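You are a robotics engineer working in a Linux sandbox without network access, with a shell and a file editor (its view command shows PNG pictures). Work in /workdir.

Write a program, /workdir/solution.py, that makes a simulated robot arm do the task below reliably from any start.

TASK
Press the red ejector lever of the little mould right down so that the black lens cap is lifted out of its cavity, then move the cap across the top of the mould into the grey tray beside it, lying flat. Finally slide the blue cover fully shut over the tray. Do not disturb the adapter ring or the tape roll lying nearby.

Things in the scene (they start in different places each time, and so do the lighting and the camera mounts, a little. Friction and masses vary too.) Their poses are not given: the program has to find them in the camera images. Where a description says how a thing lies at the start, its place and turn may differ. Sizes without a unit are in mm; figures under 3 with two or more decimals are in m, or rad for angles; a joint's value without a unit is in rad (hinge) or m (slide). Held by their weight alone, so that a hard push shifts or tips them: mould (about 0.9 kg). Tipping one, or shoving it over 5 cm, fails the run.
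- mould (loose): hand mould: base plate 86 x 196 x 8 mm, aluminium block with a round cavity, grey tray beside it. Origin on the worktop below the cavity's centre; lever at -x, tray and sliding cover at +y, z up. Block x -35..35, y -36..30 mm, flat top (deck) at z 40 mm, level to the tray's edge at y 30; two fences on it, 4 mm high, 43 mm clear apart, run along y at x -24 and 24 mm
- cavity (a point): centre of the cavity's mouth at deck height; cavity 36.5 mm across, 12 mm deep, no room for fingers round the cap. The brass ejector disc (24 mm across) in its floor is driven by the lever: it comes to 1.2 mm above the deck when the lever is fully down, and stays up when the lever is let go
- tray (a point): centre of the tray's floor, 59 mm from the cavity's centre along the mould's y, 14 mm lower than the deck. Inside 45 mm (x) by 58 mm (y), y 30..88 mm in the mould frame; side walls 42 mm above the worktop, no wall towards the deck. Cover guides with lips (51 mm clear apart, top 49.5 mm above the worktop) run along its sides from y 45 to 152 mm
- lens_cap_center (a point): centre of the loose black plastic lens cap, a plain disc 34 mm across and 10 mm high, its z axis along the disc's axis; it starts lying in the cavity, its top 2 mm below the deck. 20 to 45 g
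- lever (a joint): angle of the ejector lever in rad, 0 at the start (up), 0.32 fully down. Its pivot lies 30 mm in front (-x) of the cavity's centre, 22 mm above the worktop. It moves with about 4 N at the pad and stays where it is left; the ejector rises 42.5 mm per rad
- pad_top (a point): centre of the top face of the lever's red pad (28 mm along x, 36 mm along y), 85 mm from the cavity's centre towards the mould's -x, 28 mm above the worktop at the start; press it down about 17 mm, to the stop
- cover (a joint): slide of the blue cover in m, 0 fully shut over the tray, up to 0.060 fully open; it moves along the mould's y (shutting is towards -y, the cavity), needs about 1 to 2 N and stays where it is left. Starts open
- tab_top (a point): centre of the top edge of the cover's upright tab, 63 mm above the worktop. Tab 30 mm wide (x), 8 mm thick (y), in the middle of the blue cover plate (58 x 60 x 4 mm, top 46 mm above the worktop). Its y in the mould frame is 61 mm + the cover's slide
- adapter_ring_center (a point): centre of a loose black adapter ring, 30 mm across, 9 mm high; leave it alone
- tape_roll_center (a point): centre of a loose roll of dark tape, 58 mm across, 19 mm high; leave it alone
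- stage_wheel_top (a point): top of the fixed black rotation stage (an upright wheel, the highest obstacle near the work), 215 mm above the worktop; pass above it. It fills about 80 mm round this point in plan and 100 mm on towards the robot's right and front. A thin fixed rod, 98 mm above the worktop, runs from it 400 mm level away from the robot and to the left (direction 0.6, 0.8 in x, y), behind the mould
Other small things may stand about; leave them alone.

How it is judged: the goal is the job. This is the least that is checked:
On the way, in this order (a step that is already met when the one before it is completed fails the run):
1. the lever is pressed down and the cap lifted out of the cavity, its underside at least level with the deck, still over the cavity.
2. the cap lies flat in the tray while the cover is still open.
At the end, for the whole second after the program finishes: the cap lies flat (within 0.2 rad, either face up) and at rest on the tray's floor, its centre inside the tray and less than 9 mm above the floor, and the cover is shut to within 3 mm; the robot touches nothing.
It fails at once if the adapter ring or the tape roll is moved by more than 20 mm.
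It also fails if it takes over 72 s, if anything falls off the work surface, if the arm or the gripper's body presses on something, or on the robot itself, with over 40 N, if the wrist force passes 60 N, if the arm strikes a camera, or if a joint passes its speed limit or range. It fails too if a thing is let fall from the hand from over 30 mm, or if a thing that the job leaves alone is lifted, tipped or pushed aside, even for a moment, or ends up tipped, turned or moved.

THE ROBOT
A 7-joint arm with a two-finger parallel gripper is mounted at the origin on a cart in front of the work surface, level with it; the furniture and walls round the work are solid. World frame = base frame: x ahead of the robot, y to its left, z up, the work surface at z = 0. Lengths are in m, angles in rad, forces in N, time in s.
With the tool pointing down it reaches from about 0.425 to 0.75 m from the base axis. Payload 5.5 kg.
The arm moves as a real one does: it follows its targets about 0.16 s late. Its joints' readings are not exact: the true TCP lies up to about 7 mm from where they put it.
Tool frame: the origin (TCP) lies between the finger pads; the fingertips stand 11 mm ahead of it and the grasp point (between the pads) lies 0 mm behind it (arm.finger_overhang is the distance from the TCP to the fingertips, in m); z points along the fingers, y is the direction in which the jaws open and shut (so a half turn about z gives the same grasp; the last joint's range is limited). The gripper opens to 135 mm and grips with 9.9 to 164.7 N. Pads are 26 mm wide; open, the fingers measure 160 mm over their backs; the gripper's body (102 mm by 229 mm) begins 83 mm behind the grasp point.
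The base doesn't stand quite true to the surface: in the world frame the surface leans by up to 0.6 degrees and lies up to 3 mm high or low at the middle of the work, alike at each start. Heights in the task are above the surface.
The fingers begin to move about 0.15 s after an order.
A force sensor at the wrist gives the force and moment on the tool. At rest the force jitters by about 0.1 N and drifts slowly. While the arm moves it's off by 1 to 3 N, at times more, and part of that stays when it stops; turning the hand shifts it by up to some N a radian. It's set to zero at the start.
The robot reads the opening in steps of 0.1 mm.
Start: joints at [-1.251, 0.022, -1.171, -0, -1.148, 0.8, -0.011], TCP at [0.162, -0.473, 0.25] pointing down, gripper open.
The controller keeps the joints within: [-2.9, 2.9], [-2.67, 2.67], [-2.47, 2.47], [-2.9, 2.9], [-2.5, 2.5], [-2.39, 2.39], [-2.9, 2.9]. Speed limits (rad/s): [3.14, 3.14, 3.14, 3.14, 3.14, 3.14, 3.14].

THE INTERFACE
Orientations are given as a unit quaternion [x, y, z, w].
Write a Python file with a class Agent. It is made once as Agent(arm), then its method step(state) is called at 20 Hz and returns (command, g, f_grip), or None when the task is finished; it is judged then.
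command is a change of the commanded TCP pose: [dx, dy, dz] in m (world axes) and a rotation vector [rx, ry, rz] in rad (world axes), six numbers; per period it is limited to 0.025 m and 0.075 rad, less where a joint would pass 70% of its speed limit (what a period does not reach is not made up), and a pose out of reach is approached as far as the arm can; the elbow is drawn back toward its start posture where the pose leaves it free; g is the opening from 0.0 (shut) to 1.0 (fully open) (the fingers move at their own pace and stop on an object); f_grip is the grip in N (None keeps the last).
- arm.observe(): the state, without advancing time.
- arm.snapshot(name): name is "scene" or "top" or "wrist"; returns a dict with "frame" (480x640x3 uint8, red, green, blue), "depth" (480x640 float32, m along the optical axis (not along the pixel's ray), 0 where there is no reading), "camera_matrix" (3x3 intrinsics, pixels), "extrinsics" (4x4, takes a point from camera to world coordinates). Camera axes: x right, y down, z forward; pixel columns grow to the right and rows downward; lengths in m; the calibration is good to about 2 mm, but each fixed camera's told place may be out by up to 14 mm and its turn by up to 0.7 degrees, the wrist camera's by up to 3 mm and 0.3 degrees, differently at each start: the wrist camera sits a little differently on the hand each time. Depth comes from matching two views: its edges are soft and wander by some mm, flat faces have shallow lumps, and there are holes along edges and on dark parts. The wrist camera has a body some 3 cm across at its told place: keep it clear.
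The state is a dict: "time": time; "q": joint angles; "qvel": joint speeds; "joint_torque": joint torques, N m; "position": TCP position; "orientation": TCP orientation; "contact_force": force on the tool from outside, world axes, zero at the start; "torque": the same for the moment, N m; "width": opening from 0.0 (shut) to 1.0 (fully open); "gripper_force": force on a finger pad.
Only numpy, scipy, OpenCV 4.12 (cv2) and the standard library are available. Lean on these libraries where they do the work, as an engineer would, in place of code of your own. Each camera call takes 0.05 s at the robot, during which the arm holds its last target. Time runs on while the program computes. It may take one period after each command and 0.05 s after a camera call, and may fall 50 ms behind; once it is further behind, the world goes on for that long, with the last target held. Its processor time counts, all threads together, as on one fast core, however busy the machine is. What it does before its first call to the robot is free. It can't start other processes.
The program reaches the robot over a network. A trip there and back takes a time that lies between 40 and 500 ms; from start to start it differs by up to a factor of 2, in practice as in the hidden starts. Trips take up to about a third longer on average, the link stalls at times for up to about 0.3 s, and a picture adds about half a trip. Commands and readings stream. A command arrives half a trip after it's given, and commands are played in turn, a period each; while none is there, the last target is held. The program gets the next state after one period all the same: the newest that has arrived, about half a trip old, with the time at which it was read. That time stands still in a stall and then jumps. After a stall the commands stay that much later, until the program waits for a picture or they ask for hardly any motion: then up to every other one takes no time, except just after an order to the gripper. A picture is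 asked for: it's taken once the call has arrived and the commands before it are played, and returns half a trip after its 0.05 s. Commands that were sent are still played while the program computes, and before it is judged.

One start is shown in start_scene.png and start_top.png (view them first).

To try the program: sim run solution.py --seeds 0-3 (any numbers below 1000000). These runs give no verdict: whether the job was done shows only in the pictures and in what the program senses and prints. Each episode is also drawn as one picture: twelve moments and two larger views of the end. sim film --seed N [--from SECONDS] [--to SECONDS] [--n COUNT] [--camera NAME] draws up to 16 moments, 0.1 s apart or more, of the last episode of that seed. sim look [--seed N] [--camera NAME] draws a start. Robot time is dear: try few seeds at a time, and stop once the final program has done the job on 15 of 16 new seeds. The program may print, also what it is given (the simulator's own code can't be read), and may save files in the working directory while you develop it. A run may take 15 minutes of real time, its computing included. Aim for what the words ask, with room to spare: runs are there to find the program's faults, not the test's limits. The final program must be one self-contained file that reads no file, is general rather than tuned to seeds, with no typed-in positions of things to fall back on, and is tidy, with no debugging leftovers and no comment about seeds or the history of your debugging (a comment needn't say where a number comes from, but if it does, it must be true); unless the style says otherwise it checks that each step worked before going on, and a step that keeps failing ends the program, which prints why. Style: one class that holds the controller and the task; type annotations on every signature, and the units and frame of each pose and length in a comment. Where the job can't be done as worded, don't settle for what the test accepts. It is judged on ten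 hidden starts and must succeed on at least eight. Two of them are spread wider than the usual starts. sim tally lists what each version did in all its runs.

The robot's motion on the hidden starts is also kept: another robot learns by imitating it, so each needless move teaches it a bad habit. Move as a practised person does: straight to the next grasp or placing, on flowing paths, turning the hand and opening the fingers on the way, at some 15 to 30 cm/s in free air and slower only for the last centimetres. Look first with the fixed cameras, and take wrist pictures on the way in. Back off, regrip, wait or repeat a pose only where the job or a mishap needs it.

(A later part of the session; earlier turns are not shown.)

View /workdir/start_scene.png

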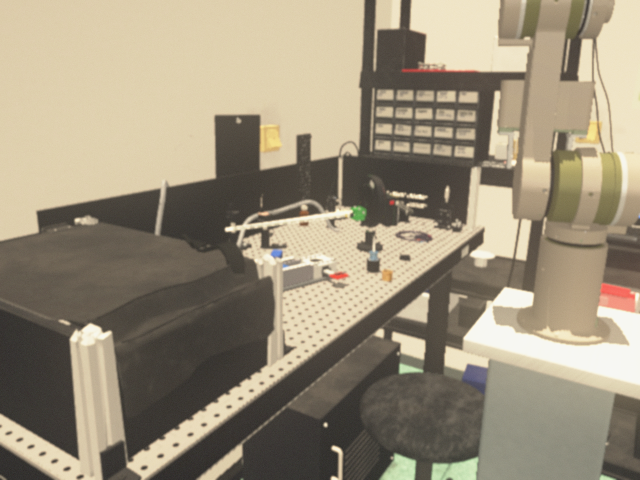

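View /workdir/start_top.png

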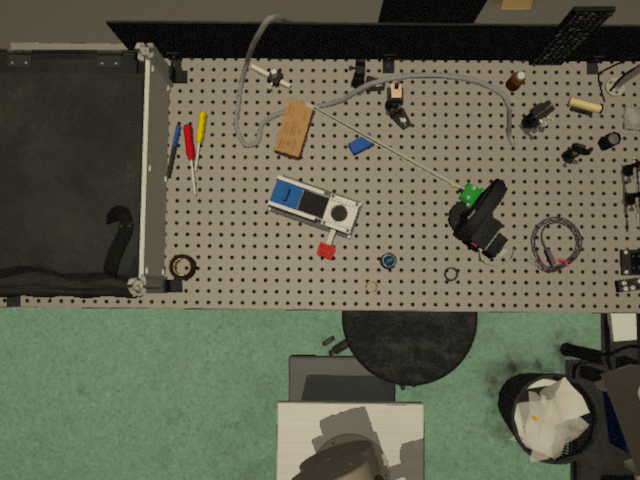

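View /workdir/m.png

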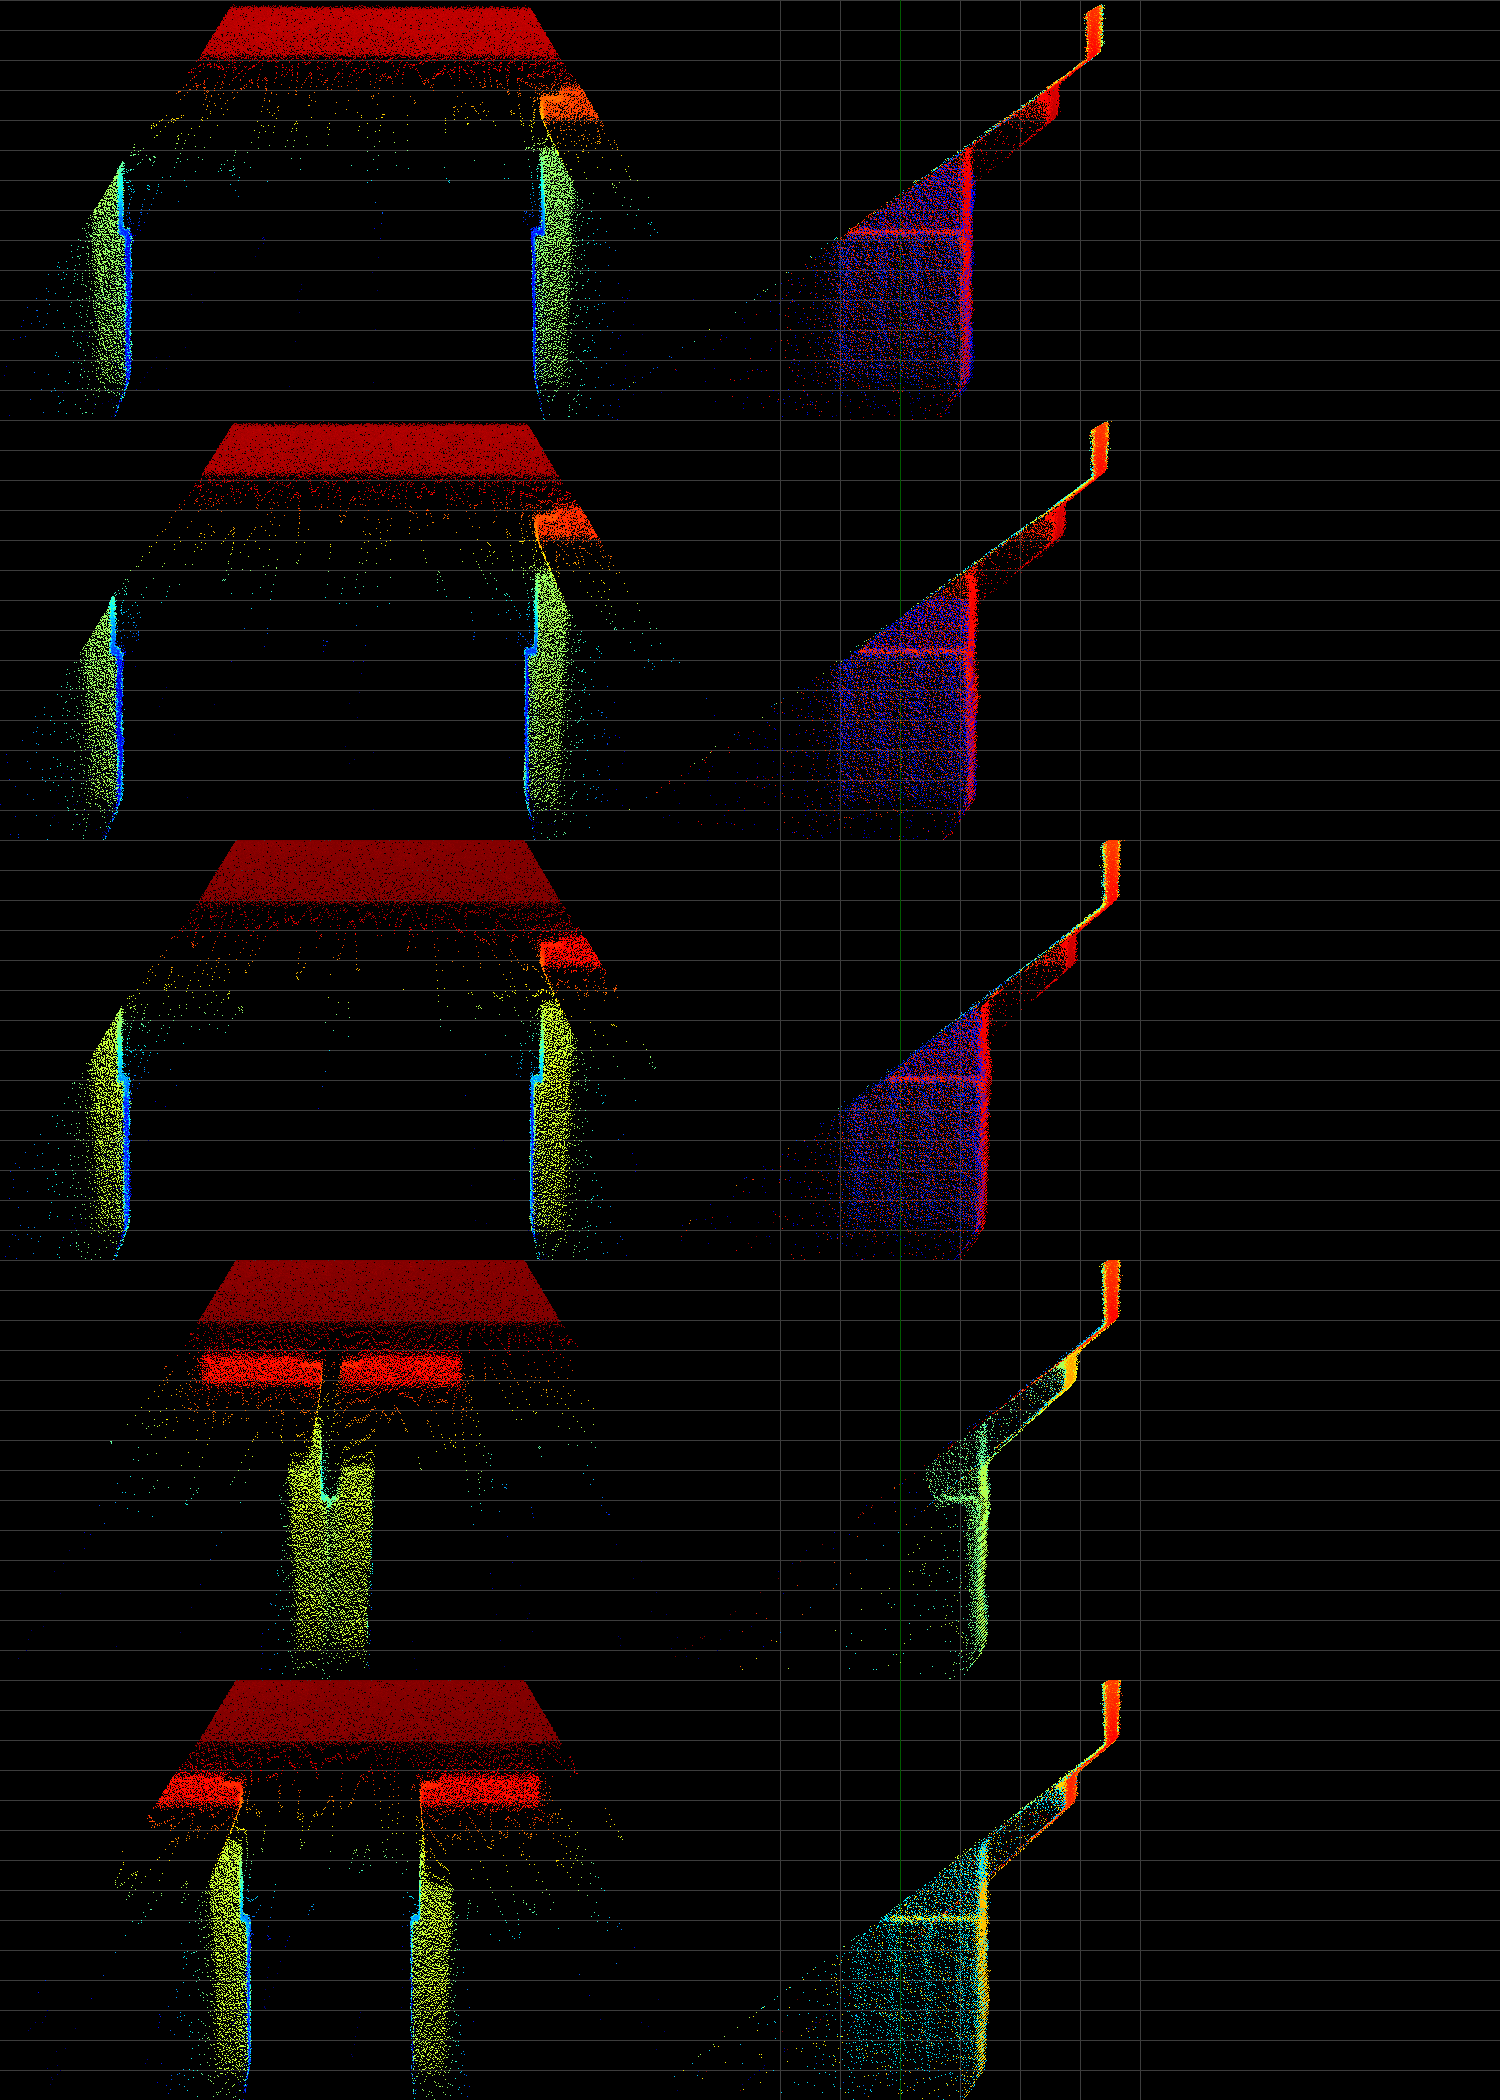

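```bash
cd /workdir; mkdir -p looks; time (for s in $(seq 100 139); do f=$(sim look --seed $s --camera top | awk '{print $2}'); mv $f looks/$s.png; done); python3 -c "
import cv2,numpy as np
ims=[cv2.imread(f'looks/{i}.png')[110:320,150:520] for i in range(100,140)]
cv2.imwrite('m.png',np.vstack([np.hstack(ims[i:i+5]) for i in range(0,40,5)]))"
```

View /workdir/m.png

```text

real	4m35.845s
user	0m1.599s
sys	0m0.537s
```

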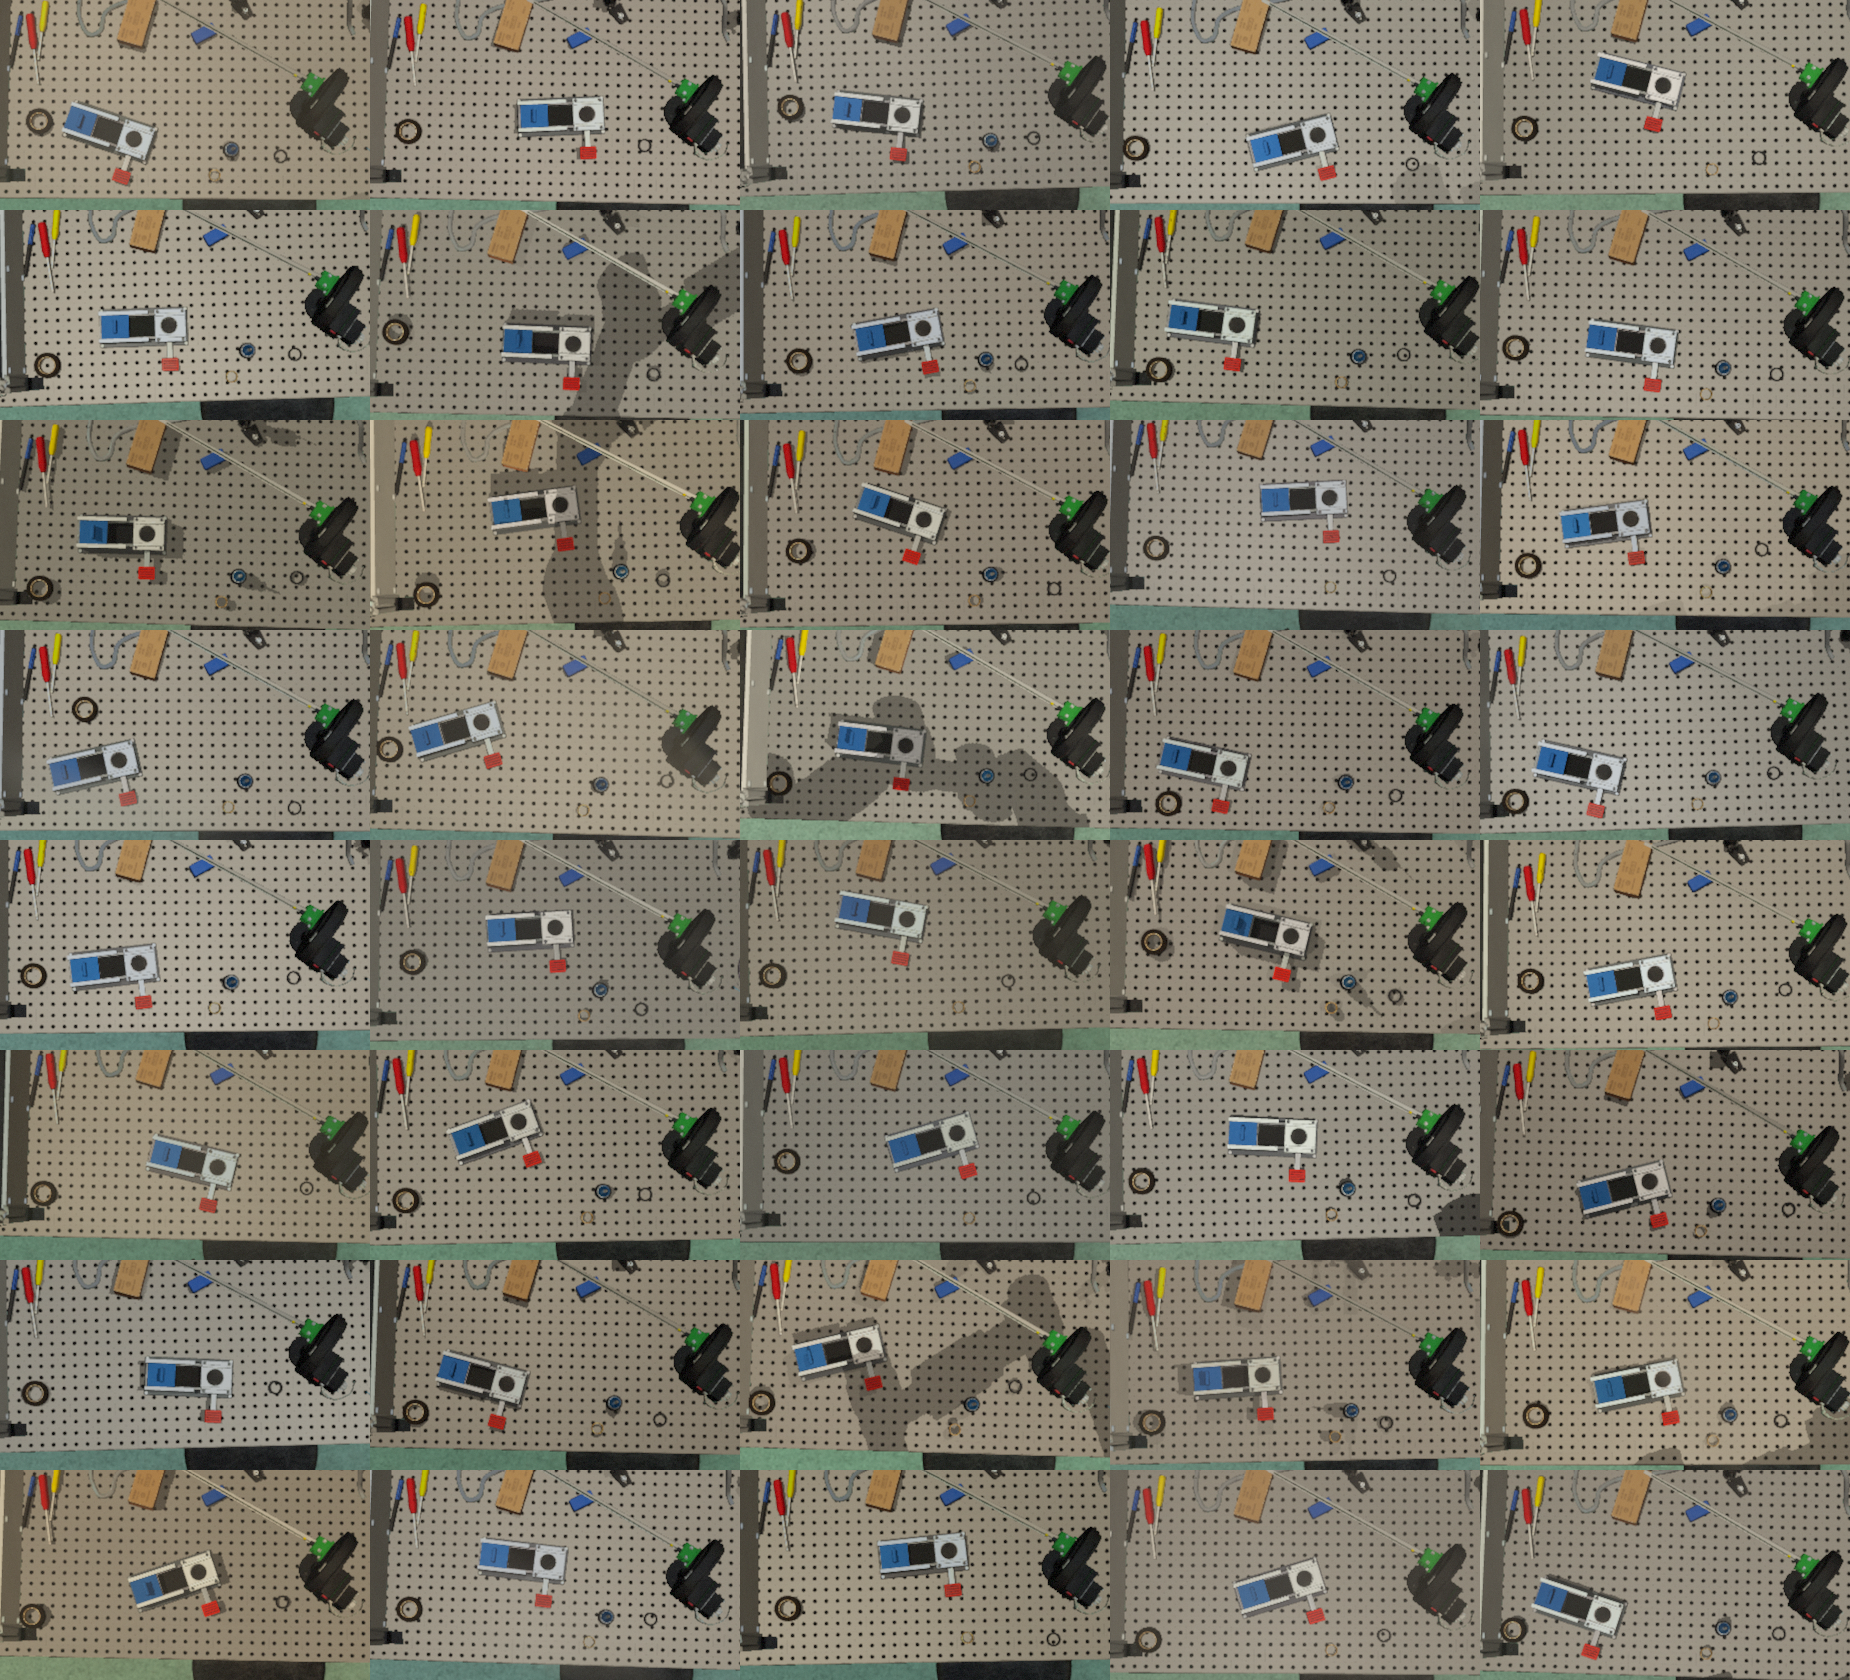

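```bash
cd /workdir; cat > solution.py <<'E'
"""Eject a lens cap from a hand mould, put it in the tray and shut the cover.

Frames (lengths in m, angles in rad, forces in N, times in s, unless marked otherwise):
  world  the robot's base frame, as its joint readings give it.
  mould  origin on the worktop below the cavity, lever at -x, tray at +y, z up.
  tool   origin at the TCP, z along the fingers, y along the jaws' travel.
A "pose" is a 4x4 matrix that takes points from the named frame to the world.
"""
from typing import Any, Iterator, Optional, Sequence

import cv2
import numpy as np
from scipy.interpolate import BPoly
from scipy.ndimage import gaussian_filter1d
from scipy.optimize import least_squares
from scipy.spatial.transform import Rotation

Picture = dict[str, np.ndarray]  # a camera snapshot
Steps = Iterator[np.ndarray]     # one command per period: move (m) and turn (rad), world axes

MM = 1e-3
PERIOD = 0.05  # s
TRIES = 3      # attempts at a step before giving up

# The mould: m in the mould frame, angles in rad.
DECK_Z = 40 * MM
LIP_Z = 49.5 * MM
PAD_TOP = np.array([-85, 0, 28]) * MM
PIVOT = np.array([-30, 0, 22]) * MM
LEVER_STOP = 0.32
COVER_OPEN_CENTRE = np.array([0, 121, 46]) * MM
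COVER_EDGE_Y = 31 * MM  # leading edge of the shut cover
TAB_BACK_Y = 65 * MM    # face of the shut cover's tab that is pushed
TRAY_FLOOR_Z = 26 * MM
CAP_DIAMETER = 34 * MM
CAP_HEIGHT = 10 * MM
# Edges between bare aluminium and something darker: start, end (m, mould frame) and the
# direction of the dark side in plan.
EDGES = [(np.array(start) * MM, np.array(end) * MM, np.array(dark)) for start, end, dark in (
    ((-33.5, 50, 49.5), (-33.5, 146, 49.5), (-1, 0, 0)),  # near lip, outer side
    ((-25.5, 50, 49.5), (-25.5, 146, 49.5), (1, 0, 0)),   # near lip, inner side
    ((25.5, 50, 49.5), (25.5, 146, 49.5), (-1, 0, 0)),    # far lip, inner side
    ((-32, 45, 49.5), (-27, 45, 49.5), (0, -1, 0)),       # near lip, front end
    ((-19, 30, 40), (17, 30, 40), (0, 1, 0)))]            # deck, towards the tray

# The gripper: m in the tool frame.
JAW_SPAN = 135 * MM
FINGER_HALF_WIDTH = 13 * MM
PAD_LEDGE_Z = -42 * MM  # upper end of the finger pads
GRIP_FORCE = 15.0       # N

# Places of the point midway between the fingertips: m in the mould frame.
VIEW_MOULD = np.array([-80, -15, 180]) * MM
VIEW_CAVITY = np.array([0, 0, 85]) * MM
PRESS_X = -90 * MM
GRASP_Z = 45.5 * MM     # above the fences, level with the cap's upper half
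RELEASE = np.array([0, 54, 42.5]) * MM  # fingers and cap together are wider than the tray
OVER_TAB_Z = 78 * MM
PUSH_Z = 54 * MM

# Speeds of the TCP, m/s, and its acceleration, m/s^2.
FAST, NEAR, SLOW, CREEP = 0.28, 0.16, 0.035, 0.005
ACCELERATION = 0.6


class Agent:
    """Finds the mould, then presses the lever, moves the cap and shuts the cover.

    The task is a generator that yields one command per period. A step that keeps failing
    raises RuntimeError, which ends the program.
    """

    def __init__(self, arm: Any) -> None:
        self.arm = arm
        self.state: dict[str, Any] = {}
        self.steps = self.task()
        self.position = np.zeros(3)          # commanded TCP position, m, world
        self.rotation = Rotation.identity()  # commanded tool orientation, world
        self.opening = JAW_SPAN              # commanded gap between the pads, m
        self.camera_shift = np.zeros(3)      # true minus told wrist camera place, m, camera axes
        self.mould = np.eye(4)               # pose of the mould
        self.picture: Picture = {}           # newest wrist picture
        self.points = np.zeros((0, 3))       # its depth points, m, mould frame

    def step(self, state: dict[str, Any]) -> Optional[tuple[np.ndarray, float, float]]:
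        self.state = state
        try:
            command = next(self.steps, None)
        except RuntimeError as error:
            print(f"Giving up: {error}")
            return None
        if command is None:
            return None
        return command, self.opening / JAW_SPAN, GRIP_FORCE

    # ------------------------------------------------------------------ the task

    def task(self) -> Steps:
        self.position = np.array(self.state["position"])
        self.rotation = Rotation.from_quat(self.state["orientation"])
        self.find_mould()
        self.calibrate_wrist_camera()
        yield from self.approach()
        yield from self.eject_cap()
        yield from self.grasp_cap()
        yield from self.place_cap()
        yield from self.shut_cover()
        print("Done: the cap lies in the tray and the cover is shut.")

    def approach(self) -> Steps:
        """Swing round the base, over the rotation stage, and look at the mould from above."""
        start, end = self.tip(), VIEW_MOULD
        base = self.transform(np.linalg.inv(self.mould), np.zeros(3))
        outward = ((start + end) / 2 - base) * [1, 1, 0]
        bow = outward * max(0.0, 0.425 / np.linalg.norm(outward) - 1) * 4 / 3
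        via = [start + (end - start) * share + bow for share in (1 / 3, 3 / 4)]
        via[0][2] = via[1][2] = 0.25
        yield from self.move(*via, end, speed=FAST)
        self.look(first=True)

    def eject_cap(self) -> Steps:
        """Press the lever to its stop with shut fingers, then check it from above the cavity."""
        # As the pad tilts, it is the fingertips' edge nearest the pivot that bears on it.
        reach = PIVOT[0] - PRESS_X - FINGER_HALF_WIDTH
        stop_z = (PIVOT[2] + (PAD_TOP[2] - PIVOT[2]) / np.cos(LEVER_STOP)
                  - reach * np.tan(LEVER_STOP))
        above = np.array([PRESS_X, 0, PAD_TOP[2] + 5 * MM])
        for attempt in range(TRIES):
            self.opening = 0.0
            yield from self.move(above + [0, 0, 60 * MM], above, speed=FAST, arrive=SLOW)
            yield from self.press(stop_z - attempt * MM)
            yield from self.move([PRESS_X, 0, 95 * MM], VIEW_CAVITY - [50 * MM, 0, 0],
                                 VIEW_CAVITY, speed=FAST, open_to=(45 * MM, 54 * MM))
            self.look()
            angle, cap = self.lever_angle(), self.find_cap(-28 * MM, 28 * MM, DECK_Z + 6 * MM)
            if angle > LEVER_STOP - 0.015 and cap is not None and cap[2] > DECK_Z + CAP_HEIGHT:
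                return
        raise RuntimeError(f"the cap is not lifted out (lever at {angle:.3f} rad)")

    def press(self, stop_z: float) -> Steps:
        """Push straight down to the lever's stop, expected at stop_z (m, mould frame)."""
        yield from self.move([PRESS_X, 0, stop_z], speed=SLOW, depart=SLOW)
        yield from self.hold(0.2)

    def grasp_cap(self) -> Steps:
        """Grip the lifted cap across the mould's y, where the fences leave room."""
        for _ in range(TRIES):
            cap = self.find_cap(-28 * MM, 28 * MM, DECK_Z + 6 * MM)
            if cap is None:
                raise RuntimeError("the cap is no longer on the ejector")
            grasp = np.array([cap[0], cap[1], GRASP_Z])
            yield from self.move(grasp + [0, 0, 20 * MM], grasp, speed=NEAR, land=True)
            yield from self.hold(0.1)
            self.opening = 0.0
            yield from self.await_grip()
            if self.holds_cap():
                return
            self.opening = 54 * MM
            yield from self.hold(0.4)
            yield from self.move(VIEW_CAVITY, speed=NEAR)
            self.look()
        raise RuntimeError("the fingers keep missing the cap")

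    def place_cap(self) -> Steps:
        """Carry the cap low over the deck, let it down into the tray and check how it lies."""
        carry_z = GRASP_Z + 7 * MM
        yield from self.move([0, 5 * MM, carry_z], [0, RELEASE[1], carry_z + 3 * MM],
                             [0, RELEASE[1], carry_z - 3 * MM], RELEASE, speed=NEAR, land=True)
        yield from self.hold(0.15)
        if not self.holds_cap():
            raise RuntimeError("the cap slipped from the fingers")
        self.opening = CAP_DIAMETER + 6 * MM
        yield from self.hold(0.35)
        yield from self.move([0, RELEASE[1], OVER_TAB_Z], speed=NEAR, open_to=(62 * MM, JAW_SPAN))
        for _ in range(TRIES):
            self.look()
            cap = self.find_cap(33 * MM, 86 * MM, TRAY_FLOOR_Z + 6 * MM)
            if cap is not None and abs(cap[2] - TRAY_FLOOR_Z - CAP_HEIGHT) < 2.5 * MM:
                return
        raise RuntimeError("the cap does not lie flat in the tray")

    def shut_cover(self) -> Steps:
        """Hook the far finger behind the tab and draw the cover shut.

        Wide open jaws keep the gripper's body over the mould, clear of what stands beyond it.
        """
        shut_y = TAB_BACK_Y - JAW_SPAN / 2
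        slide = self.cover_slide()
        for attempt in range(TRIES):
            behind = shut_y + slide + 7 * MM
            end = shut_y - (0.5 + attempt) * MM
            yield from self.move([0, behind, OVER_TAB_Z], [0, behind + 2 * MM, PUSH_Z],
                                 [0, behind - 3 * MM, PUSH_Z], speed=NEAR, arrive=SLOW)
            yield from self.move([0, end, PUSH_Z], speed=0.09, depart=SLOW, land=True)
            yield from self.hold(0.15)
            yield from self.move([0, end + 5 * MM, PUSH_Z], [0, end + 5 * MM, OVER_TAB_Z + 10 * MM],
                                 speed=NEAR)
            self.look()
            slide = self.cover_slide()
            if slide < 1.5 * MM:
                return
        raise RuntimeError(f"the cover stays {slide / MM:.1f} mm open")

    # ------------------------------------------------------------------ the controller

    def tip(self) -> np.ndarray:
        """Commanded point midway between the fingertips, m, mould frame."""
        world = self.position + self.rotation.apply([0, 0, self.arm.finger_overhang])
        return self.transform(np.linalg.inv(self.mould), world)

    def move(self, *controls: Sequence[float], speed: float, depart: float = 0.0,
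             arrive: float = 0.0, land: bool = False,
             open_to: Optional[tuple[float, float]] = None) -> Steps:
        """Lead the fingertips along a Bezier curve while squaring the hand to the mould.

        controls: the curve's further control points, m, mould frame; the last is its end.
        speed, depart, arrive: top, first and last speed, m/s. land: come in gently.
        open_to: (height, m, mould frame; gap, m): open the jaws on rising past that height.
        """
        curve = BPoly(np.array([self.tip(), *controls])[:, None], [0, 1])(np.linspace(0, 1, 400))
        along = np.r_[0, np.cumsum(np.linalg.norm(np.diff(curve, axis=0), axis=1))]
        left = along[-1] - along
        pace = np.minimum(np.sqrt(depart ** 2 + 2 * ACCELERATION * along),
                          np.sqrt(arrive ** 2 + 2 * ACCELERATION * left)).clip(1e-4, speed)
        if land:
            pace = np.minimum(pace, 0.015 + 5.0 * left)
        times = np.r_[0, np.cumsum(2 * np.diff(along) / (pace[1:] + pace[:-1]))]

        first = self.rotation
        square = Rotation.from_matrix(self.mould[:3, :3]) * Rotation.from_euler("y", np.pi)
        turn = (square * first.inv()).as_rotvec()
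        duration = max(times[-1], 1.5 * np.linalg.norm(turn))  # turn at 1 rad/s at most
        for share in np.linspace(0, 1, max(1, round(duration / PERIOD)) + 1)[1:]:
            tip = np.array([np.interp(share * times[-1], times, axis) for axis in curve.T])
            if open_to is not None and tip[2] > open_to[0]:
                self.opening = open_to[1]
            rotation = Rotation.from_rotvec(turn * share ** 2 * (3 - 2 * share)) * first
            position = (self.transform(self.mould, tip)
                        - rotation.apply([0, 0, self.arm.finger_overhang]))
            command = np.r_[position - self.position, (rotation * self.rotation.inv()).as_rotvec()]
            self.position, self.rotation = position, rotation
            yield command

    def hold(self, duration: float) -> Steps:
        """Keep the commanded pose for duration (s)."""
        for _ in range(round(duration / PERIOD)):
            yield np.zeros(6)

    def await_grip(self) -> Steps:
        """Wait until the closing fingers have met the cap, or gone past where it should be."""
        deadline = self.state["time"] + 2.5
        while (self.state["time"] < deadline and not self.holds_cap()
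               and self.state["width"] * JAW_SPAN > CAP_DIAMETER / 2):
            yield np.zeros(6)

    def holds_cap(self) -> bool:
        return (abs(self.state["width"] * JAW_SPAN - CAP_DIAMETER) < 2.5 * MM
                and self.state["gripper_force"] > GRIP_FORCE / 3)

    # ------------------------------------------------------------------ seeing

    def find_mould(self) -> None:
        """Rough pose of the mould from the top camera: the red pad and blue cover that match it."""
        span = (COVER_OPEN_CENTRE - PAD_TOP)[:2]
        for _ in range(TRIES):
            picture = self.arm.snapshot("top")
            brightness = picture["frame"].min(axis=2)
            found = []
            for pad in self.blobs(picture, "red", PAD_TOP[2], 28 * 36 * MM ** 2):
                for cover in self.blobs(picture, "blue", COVER_OPEN_CENTRE[2], 51 * 60 * MM ** 2):
                    seen = (cover - pad)[:2]
                    pose = self.planar(0, 0, np.arctan2(seen[1], seen[0]) - np.arctan2(span[1], span[0]))
                    pose[:2, 3] = (pad - self.transform(pose, PAD_TOP))[:2]
                    probes = np.array([[0, 0, 40], [0, 55, 40], [0, -27, 40], [0, 24, 40]]) * MM
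                    cap, tray, *deck = self.sample(brightness, picture, self.transform(pose, probes))
                    misfit = abs(np.linalg.norm(seen) - np.linalg.norm(span))
                    if misfit < 15 * MM and min(deck) > max(cap, tray):
                        found.append((misfit, pose))
            if found:
                self.mould = min(found, key=lambda match: match[0])[1]
                return
        raise RuntimeError("the top camera does not show the mould")

    def calibrate_wrist_camera(self) -> None:
        """Find how far the camera is off its told place, from the open fingers of the arm at rest."""
        tool = np.eye(4)
        tool[:3, :3], tool[:3, 3] = self.rotation.as_matrix(), self.position
        for _ in range(TRIES):
            picture = self.arm.snapshot("wrist")
            x, y, z = self.transform(np.linalg.inv(tool), self.cloud(picture, 1)).T  # m, tool frame
            beside_pad = (z > -32 * MM) & (z < 0)
            pads = [y[beside_pad & (abs(x) < 7 * MM) & (abs(y - side * JAW_SPAN / 2) < 6 * MM)]
                    for side in (-1, 1)]
            if min(map(len, pads)) < 50:
                continue
            low, high = map(np.median, pads)
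            behind_pad = np.maximum(low - y, y - high)
            flank = x[beside_pad & (abs(behind_pad - 7 * MM) < 3 * MM)
                      & (abs(x - FINGER_HALF_WIDTH) < 6 * MM)]
            ledge = z[(abs(behind_pad - 1.7 * MM) < 0.6 * MM) & (abs(x) < 8 * MM)
                      & (abs(z - PAD_LEDGE_Z) < 6 * MM)]
            if min(len(flank), len(ledge)) < 20:
                continue
            error = [np.median(flank) - FINGER_HALF_WIDTH, (low + high) / 2,
                     np.median(ledge) - PAD_LEDGE_Z]
            self.camera_shift = -picture["extrinsics"][:3, :3].T @ self.rotation.apply(error)
            return
        raise RuntimeError("the wrist camera does not show the fingers")

    def look(self, first: bool = False) -> None:
        """Take a wrist picture and bring the mould's pose up to date."""
        for _ in range(TRIES):
            picture = dict(self.arm.snapshot("wrist"))
            picture["extrinsics"] = camera = np.array(picture["extrinsics"])
            camera[:3, 3] += camera[:3, :3] @ self.camera_shift
            cloud = self.cloud(picture, 2)
            pose = self.level_on_worktop(self.mould, cloud)
            if pose is not None and first:
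                pose = self.centre_on_pad(pose, picture)
            for search in (7 * MM, 2 * MM):
                if pose is not None:
                    pose = self.fit_edges(pose, picture, search)
            if pose is not None:
                self.mould, self.picture = pose, picture
                self.points = self.transform(np.linalg.inv(pose), cloud)
                return
        raise RuntimeError("the wrist camera does not show the mould where it should be")

    def level_on_worktop(self, pose: np.ndarray, cloud: np.ndarray) -> Optional[np.ndarray]:
        """The mould's pose, set down on the worktop as cloud (m, world) shows it."""
        points = self.transform(np.linalg.inv(pose), cloud[::5])
        points = points[(abs(points[:, 2]) < 20 * MM) & (abs(points[:, :2]) < 0.25).all(axis=1)]
        if len(points) < 300:
            return None
        slope_x, slope_y, height = self.fit_plane(points, (6 * MM, 3 * MM, 2 * MM, 1.5 * MM))
        change = np.eye(4)
        change[:3, :3] = Rotation.from_rotvec([slope_y, -slope_x, 0]).as_matrix()
        change[2, 3] = height
        return pose @ change

    def centre_on_pad(self, pose: np.ndarray, picture: Picture) -> Optional[np.ndarray]:
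        """The mould's pose, shifted in plan so that its raised pad lies where picture shows it."""
        expected = self.transform(pose, PAD_TOP)
        pads = self.blobs(picture, "red", expected[2], 28 * 36 * MM ** 2)
        pad = min(pads, key=lambda place: np.linalg.norm(place - expected), default=None)
        if pad is None or np.linalg.norm(pad - expected) > 60 * MM:
            return None
        shift = pose[:3, :3].T @ (pad - expected)
        return pose @ self.planar(shift[0], shift[1], 0)

    def fit_edges(self, pose: np.ndarray, picture: Picture, search: float) -> Optional[np.ndarray]:
        """The mould's pose, refined in plan on its EDGES, sought within search (m) of their place."""
        counts = [int(np.linalg.norm(end - start) / MM) for start, end, _ in EDGES]
        places = np.vstack([np.linspace(start, end, n) for (start, end, _), n in zip(EDGES, counts)])
        normals = np.repeat([dark for _, _, dark in EDGES], counts, axis=0)
        offsets = np.arange(-search - MM, search + MM, 0.1 * MM)
        lines = self.transform(pose, places[:, None] + normals[:, None] * offsets[:, None])
        profiles = self.sample(picture["frame"].min(axis=2), picture, lines)
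        fall = -gaussian_filter1d(profiles, 4, axis=1, order=1, mode="nearest")
        shifts = offsets[fall.argmax(axis=1)]
        seen = (fall.max(axis=1) > 0.8) & ~self.hidden(picture, lines).any(axis=1)
        places, normals, shifts = places[seen], normals[seen], shifts[seen]
        levers = np.c_[normals[:, :2], np.cross(places, normals)[:, 2]]
        if len(shifts) < 50:
            return None
        fit = least_squares(lambda change: (levers @ change - shifts) / MM, np.zeros(3),
                            jac=lambda _: levers / MM, loss="soft_l1", f_scale=0.2)
        agree = abs(fit.fun) < 1.0
        if (agree & (normals[:, 0] != 0)).sum() < 50 or (agree & (normals[:, 1] != 0)).sum() < 8:
            return None
        return pose @ self.planar(*fit.x)

    def lever_angle(self) -> float:
        """Angle of the lever (rad) from the height of its pad in the newest picture."""
        x, y, z = (self.points - PIVOT).T
        on_pad = (abs(x + 55 * MM) < 8 * MM) & (abs(y) < 12 * MM) & (abs(z) < 18 * MM)
        if not on_pad.any():
            return 0.0
        x, z = x[on_pad], z[on_pad]
        return float(np.median(np.arcsin((PAD_TOP - PIVOT)[2] / np.hypot(x, z)) - np.arctan2(z, -x)))

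    def find_cap(self, y_min: float, y_max: float, z_min: float) -> Optional[np.ndarray]:
        """Centre of the cap's top face if it lies level within the bounds; all m, mould frame."""
        x, y, z = self.points.T
        points = self.points[(abs(x) < 21 * MM) & (y > y_min) & (y < y_max)
                             & (z > z_min) & (z < 60 * MM)]
        if len(points) < 100:
            return None
        top = points[abs(points[:, 2] - np.median(points[:, 2])) < 2 * MM]
        centre = top.mean(axis=0)
        for radius in (20 * MM, 18 * MM):
            centre = top[np.linalg.norm(top - centre, axis=1) < radius].mean(axis=0)
        face = (points - centre)[np.linalg.norm((points - centre)[:, :2], axis=1) < 13 * MM]
        if len(face) < 50:
            return None
        slope_x, slope_y, height = self.fit_plane(face, (10 * MM, 3 * MM))
        return centre + [0, 0, height] if np.hypot(slope_x, slope_y) < 0.12 else None

    def cover_slide(self) -> float:
        """How far the cover is open (m), from its leading edge in the newest picture."""
        x, y = np.meshgrid(np.arange(-20, 10) * MM, np.arange(24, 100, 0.1) * MM, indexing="ij")
        lines = self.transform(self.mould, np.dstack([x, y, np.full_like(x, COVER_OPEN_CENTRE[2])]))
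        blue = self.sample(self.tint(self.picture, "blue"), self.picture, lines).mean(axis=0)
        return float(y[0, np.argmax(blue > (blue.min() + np.median(blue[-40:])) / 2)] - COVER_EDGE_Y)

    @staticmethod
    def tint(picture: Picture, colour: str) -> np.ndarray:
        """How red or blue each pixel is: 0 for grey, towards 1 for the pure colour."""
        red, green, blue = cv2.split(cv2.blur(picture["frame"], (3, 3)).astype(np.float32))
        if colour == "red":
            return (red - green - abs(green - blue)) / (red + 20)
        return (blue - red) / (blue + 20)

    def blobs(self, picture: Picture, colour: str, height: float, area: float) -> list[np.ndarray]:
        """Centres (m, world) of coloured patches of about area (m^2), lying at height (m, world)."""
        mask = (self.tint(picture, colour) > 0.25).astype(np.uint8)
        camera, matrix = picture["extrinsics"], picture["camera_matrix"]
        centres = []
        for outline in cv2.findContours(mask, cv2.RETR_EXTERNAL, cv2.CHAIN_APPROX_SIMPLE)[0]:
            if len(outline) < 4:
                continue
            pixels = np.c_[outline[:, 0], np.ones(len(outline))]
            rays = pixels @ np.linalg.inv(matrix).T @ camera[:3, :3].T
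            places = camera[:3, 3] + rays * (height - camera[2, 3]) / rays[:, 2:]
            centre, size, _ = cv2.minAreaRect(places[:, :2].astype(np.float32))
            if 0.5 < size[0] * size[1] / area < 1.7 and max(size) < 2 * min(size):
                centres.append(np.array([*centre, height]))
        return centres

    def hidden(self, picture: Picture, points: np.ndarray) -> np.ndarray:
        """Which points (m, world) lie behind the gripper or outside picture."""
        depth = cv2.medianBlur(picture["depth"], 3)
        distance = self.transform(np.linalg.inv(picture["extrinsics"]), points)[..., 2]
        return self.sample(depth, picture, points) < distance - 20 * MM

    def sample(self, image: np.ndarray, picture: Picture, points: np.ndarray) -> np.ndarray:
        """Values of image where picture's camera sees points (m, world); 0 outside it."""
        rays = self.transform(np.linalg.inv(picture["extrinsics"]), points) @ picture["camera_matrix"].T
        pixels = (rays[..., :2] / rays[..., 2:]).astype(np.float32).reshape(len(points), -1, 2)
        values = cv2.remap(image.astype(np.float32), pixels, None, cv2.INTER_LINEAR)
        return values.reshape(points.shape[:-1])

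    def cloud(self, picture: Picture, stride: int) -> np.ndarray:
        """Depth points (m, world) of every stride-th row and column."""
        depth, matrix = picture["depth"][::stride, ::stride], picture["camera_matrix"]
        rows, columns = np.nonzero(depth)
        rays = np.c_[columns * stride, rows * stride, np.ones(len(rows))] @ np.linalg.inv(matrix).T
        return self.transform(picture["extrinsics"], rays * depth[rows, columns, None])

    # ------------------------------------------------------------------ geometry

    @staticmethod
    def fit_plane(points: np.ndarray, bands: Sequence[float]) -> np.ndarray:
        """Slopes along x and y and height (m) of the plane through points, within narrowing bands (m)."""
        design = np.c_[points[:, :2], np.ones(len(points))]
        plane = np.array([0, 0, np.median(points[:, 2])])
        for band in bands:
            near = abs(design @ plane - points[:, 2]) < band
            plane = np.linalg.lstsq(design[near], points[near, 2], rcond=None)[0]
        return plane

    @staticmethod
    def planar(x: float, y: float, yaw: float) -> np.ndarray:
        """The 4x4 matrix of a shift (m) and turn (rad) in plan."""
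        pose = np.eye(4)
        pose[:3, :3], pose[:2, 3] = Rotation.from_euler("z", yaw).as_matrix(), (x, y)
        return pose

    @staticmethod
    def transform(pose: np.ndarray, points: np.ndarray) -> np.ndarray:
        return points @ pose[:3, :3].T + pose[:3, 3]
E
cat > off1.py <<'E'
import pickle,glob,numpy as np,cv2,time
from solution import *
np.set_printoptions(precision=2,suppress=True,linewidth=200)
class Arm:
    finger_overhang=.011
    def snapshot(s,n): return s.p
arm=Arm()
def show(a): return (a.mould[:3,3]*1e3, Rotation.from_matrix(a.mould[:3,:3]).as_euler('xyz',degrees=True))
P0=[pickle.load(open(f,'rb')) for f in sorted(glob.glob('data/p0*'))]
for f in sorted(glob.glob('looks/*'))+[f'pics/look_{i}.png' for i in range(1,7)]:
    a=Agent(arm);arm.p=dict(P0[0]['top']);arm.p['frame']=cv2.imread(f)[...,::-1].copy()
    t=time.process_time()
    try:a.find_mould()
    except RuntimeError as e: print(f,e);continue
    dt=time.process_time()-t
    uv=lambda X:(lambda r:(r[:2]/r[2]).astype(int))(arm.p['camera_matrix']@a.transform(np.linalg.inv(arm.p['extrinsics']),a.transform(a.mould,X)))
    u,v=uv(PAD_TOP);r=a.tint(arm.p,'red')[v,u];u,v=uv(COVER_OPEN_CENTRE+[0,.018,0]);b=a.tint(arm.p,'blue')[v,u]
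    print(f,*show(a),round(float(r),2),round(float(b),2),round(dt,3))
log,pics=pickle.load(open(sorted(glob.glob('data/p1*'))[-1],'rb'))
for w,st in [(d['wrist'],d['st']) for d in P0]+[(pics[0],pics[0]['st'])]:
    a=Agent(arm);a.position=st['position'];a.rotation=Rotation.from_quat(st['orientation']);arm.p=w
    t=time.process_time();a.calibrate_wrist_camera();print(a.rotation.inv().apply(w['extrinsics'][:3,:3]@a.camera_shift)*1e3,time.process_time()-t)
arm.p=pics[1];a.find_mould();print(*show(a))
for i in (2,3,5,6):
    arm.p=pics[i];t=time.process_time();a.look(first=i<4);print(i,*show(a),time.process_time()-t,a.lever_angle(),a.cover_slide())
E
python3 off1.py
```

```text
looks/100.png [480.02 161.36   0.  ] [  0.     0.   -20.52] 0.42 0.42 0.063
looks/101.png [530.43 -24.82   0.  ] [ 0.   0.  -1.3] 0.59 0.61 0.028
looks/102.png [530.47  96.53   0.  ] [ 0.    0.   -8.36] 0.49 0.53 0.034
looks/103.png [484.85  -3.45   0.  ] [ 0.    0.   10.95] 0.53 0.61 0.033
looks/104.png [592.81  47.51   0.  ] [  0.     0.   -17.75] 0.57 0.58 0.028
looks/105.png [530.4   81.44   0.  ] [ 0.    0.   -1.16] 0.41 0.6 0.031
looks/106.png [486.09   6.77   0.  ] [ 0.    0.   -4.82] 0.69 0.6 0.028
looks/107.png [522.77  49.01   0.  ] [0.   0.   6.81] 0.6 0.6 0.028
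looks/108.png [532.18 172.47   0.  ] [  0.     0.   -10.87] 0.6 0.62 0.03
looks/109.png [483.6   64.91   0.  ] [ 0.    0.   -9.59] 0.52 0.61 0.031
looks/110.png [535.05 128.04   0.  ] [ 0.    0.   -4.68] 0.65 0.6 0.031
looks/111.png [595.26  30.97   0.  ] [0.   0.   4.18] 0.61 0.54 0.026
looks/112.png [563.02  46.21   0.  ] [  0.     0.   -22.12] 0.66 0.6 0.026
looks/113.png [610.95 -32.35   0.  ] [0.   0.   0.71] 0.45 0.54 0.03
looks/114.png [567.35 119.44   0.  ] [0.   0.   5.38] 0.48 0.61 0.031
looks/115.png [501.1  191.37   0.  ] [ 0.    0.   10.07] 0.37 0.4 0.031
looks/116.png [583.82 206.43   0.  ] [ 0.    0.   14.36] 0.44 0.49 0.032
looks/117.png [531.03  88.49   0.  ] [ 0.    0.   -9.08] 0.64 0.6 0.031
looks/118.png [483.75 193.95   0.  ] [  0.     0.   -15.16] 0.59 0.62 0.03
looks/119.png [474.14 180.8    0.  ] [  0.     0.   -16.08] 0.41 0.63 0.03
looks/120.png [515.44 148.12   0.  ] [0.   0.   4.02] 0.48 0.62 0.026
looks/121.png [592.2   42.92   0.  ] [0.   0.   1.02] 0.56 0.52 0.032
looks/122.png [608.74  82.07   0.  ] [  0.    0.  -13.7] 0.45 0.45 0.031
looks/123.png [570.97  54.12   0.  ] [  0.     0.   -15.94] 0.66 0.57 0.028
looks/124.png [488.26  67.49   0.  ] [0.   0.   7.71] 0.58 0.59 0.029
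looks/125.png [521.95 -26.17   0.  ] [  0.     0.   -17.16] 0.42 0.44 0.032
looks/126.png [627.81 121.11   0.  ] [ 0.    0.   16.04] 0.62 0.59 0.034
looks/127.png [598.01 -27.16   0.  ] [ 0.    0.   13.82] 0.55 0.56 0.034
looks/128.png [592.21  36.77   0.  ] [ 0.   0.  -4.6] 0.6 0.58 0.031
looks/129.png [493.27  81.91   0.  ] [ 0.    0.   11.82] 0.61 0.6 0.035
looks/130.png [523.77 -19.4    0.  ] [ 0.    0.   -5.25] 0.47 0.63 0.039
looks/131.png [513.22 153.29   0.  ] [  0.     0.   -17.28] 0.6 0.59 0.028
looks/132.png [600.73 178.54   0.  ] [ 0.    0.   11.15] 0.67 0.58 0.029
looks/133.png [532.46 117.79   0.  ] [0.   0.   1.79] 0.55 0.45 0.027
looks/134.png [520.17  49.98   0.  ] [0.   0.   7.83] 0.6 0.57 0.027
looks/135.png [558.65  16.09   0.  ] [ 0.    0.   16.58] 0.6 0.47 0.036
looks/136.png [581.07  59.57   0.  ] [ 0.    0.   -9.37] 0.43 0.52 0.028
looks/137.png [602.75 -10.24   0.  ] [0.   0.   3.21] 0.52 0.61 0.028
looks/138.png [544.04  23.98   0.  ] [ 0.    0.   13.78] 0.5 0.45 0.028
looks/139.png [469.07 184.98   0.  ] [  0.     0.   -20.81] 0.54 0.52 0.067
pics/look_1.png [629.31 112.48   0.  ] [ 0.  0. 15.] 0.64 0.56 0.033
pics/look_2.png [532.38 111.81   0.  ] [  0.    0.  -16.5] 0.59 0.58 0.033
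pics/look_3.png [521.36 113.52   0.  ] [0.   0.   0.92] 0.53 0.6 0.031
pics/look_4.png [464.66 106.91   0.  ] [  0.     0.   -17.22] 0.52 0.59 0.03
pics/look_5.png [578.84  81.51   0.  ] [  0.     0.   -11.25] 0.48 0.6 0.03
pics/look_6.png [584.97 -20.98   0.  ] [  0.     0.   -10.16] 0.43 0.47 0.034
[ 1.66 -0.42  0.85] 1.4584342969999993
[0.93 2.28 1.42] 0.7506552380000002
[-0.91  0.31 -0.06] 0.7165317260000004
[477.49  95.83   0.  ] [  0.     0.   -17.64]
2 [489.71  89.53  -6.83] [ -0.07   0.04 -16.99] 0.3147724320000007 0.0009186443273235256 0.05890000000000095
3 [489.72  89.55  -6.88] [ -0.06   0.06 -17.06] 0.10123399899999974 -0.003450973471178051 0.05890000000000095
5 [488.83  90.02  -7.29] [ -0.07   0.08 -17.06] 0.07980520299999938 0.0015308824469892346 0.05910000000000093
6 [488.49  90.3   -7.16] [ -0.09   0.04 -17.14] 0.07881772200000015 -0.003041575930802308 0.05970000000000096
```

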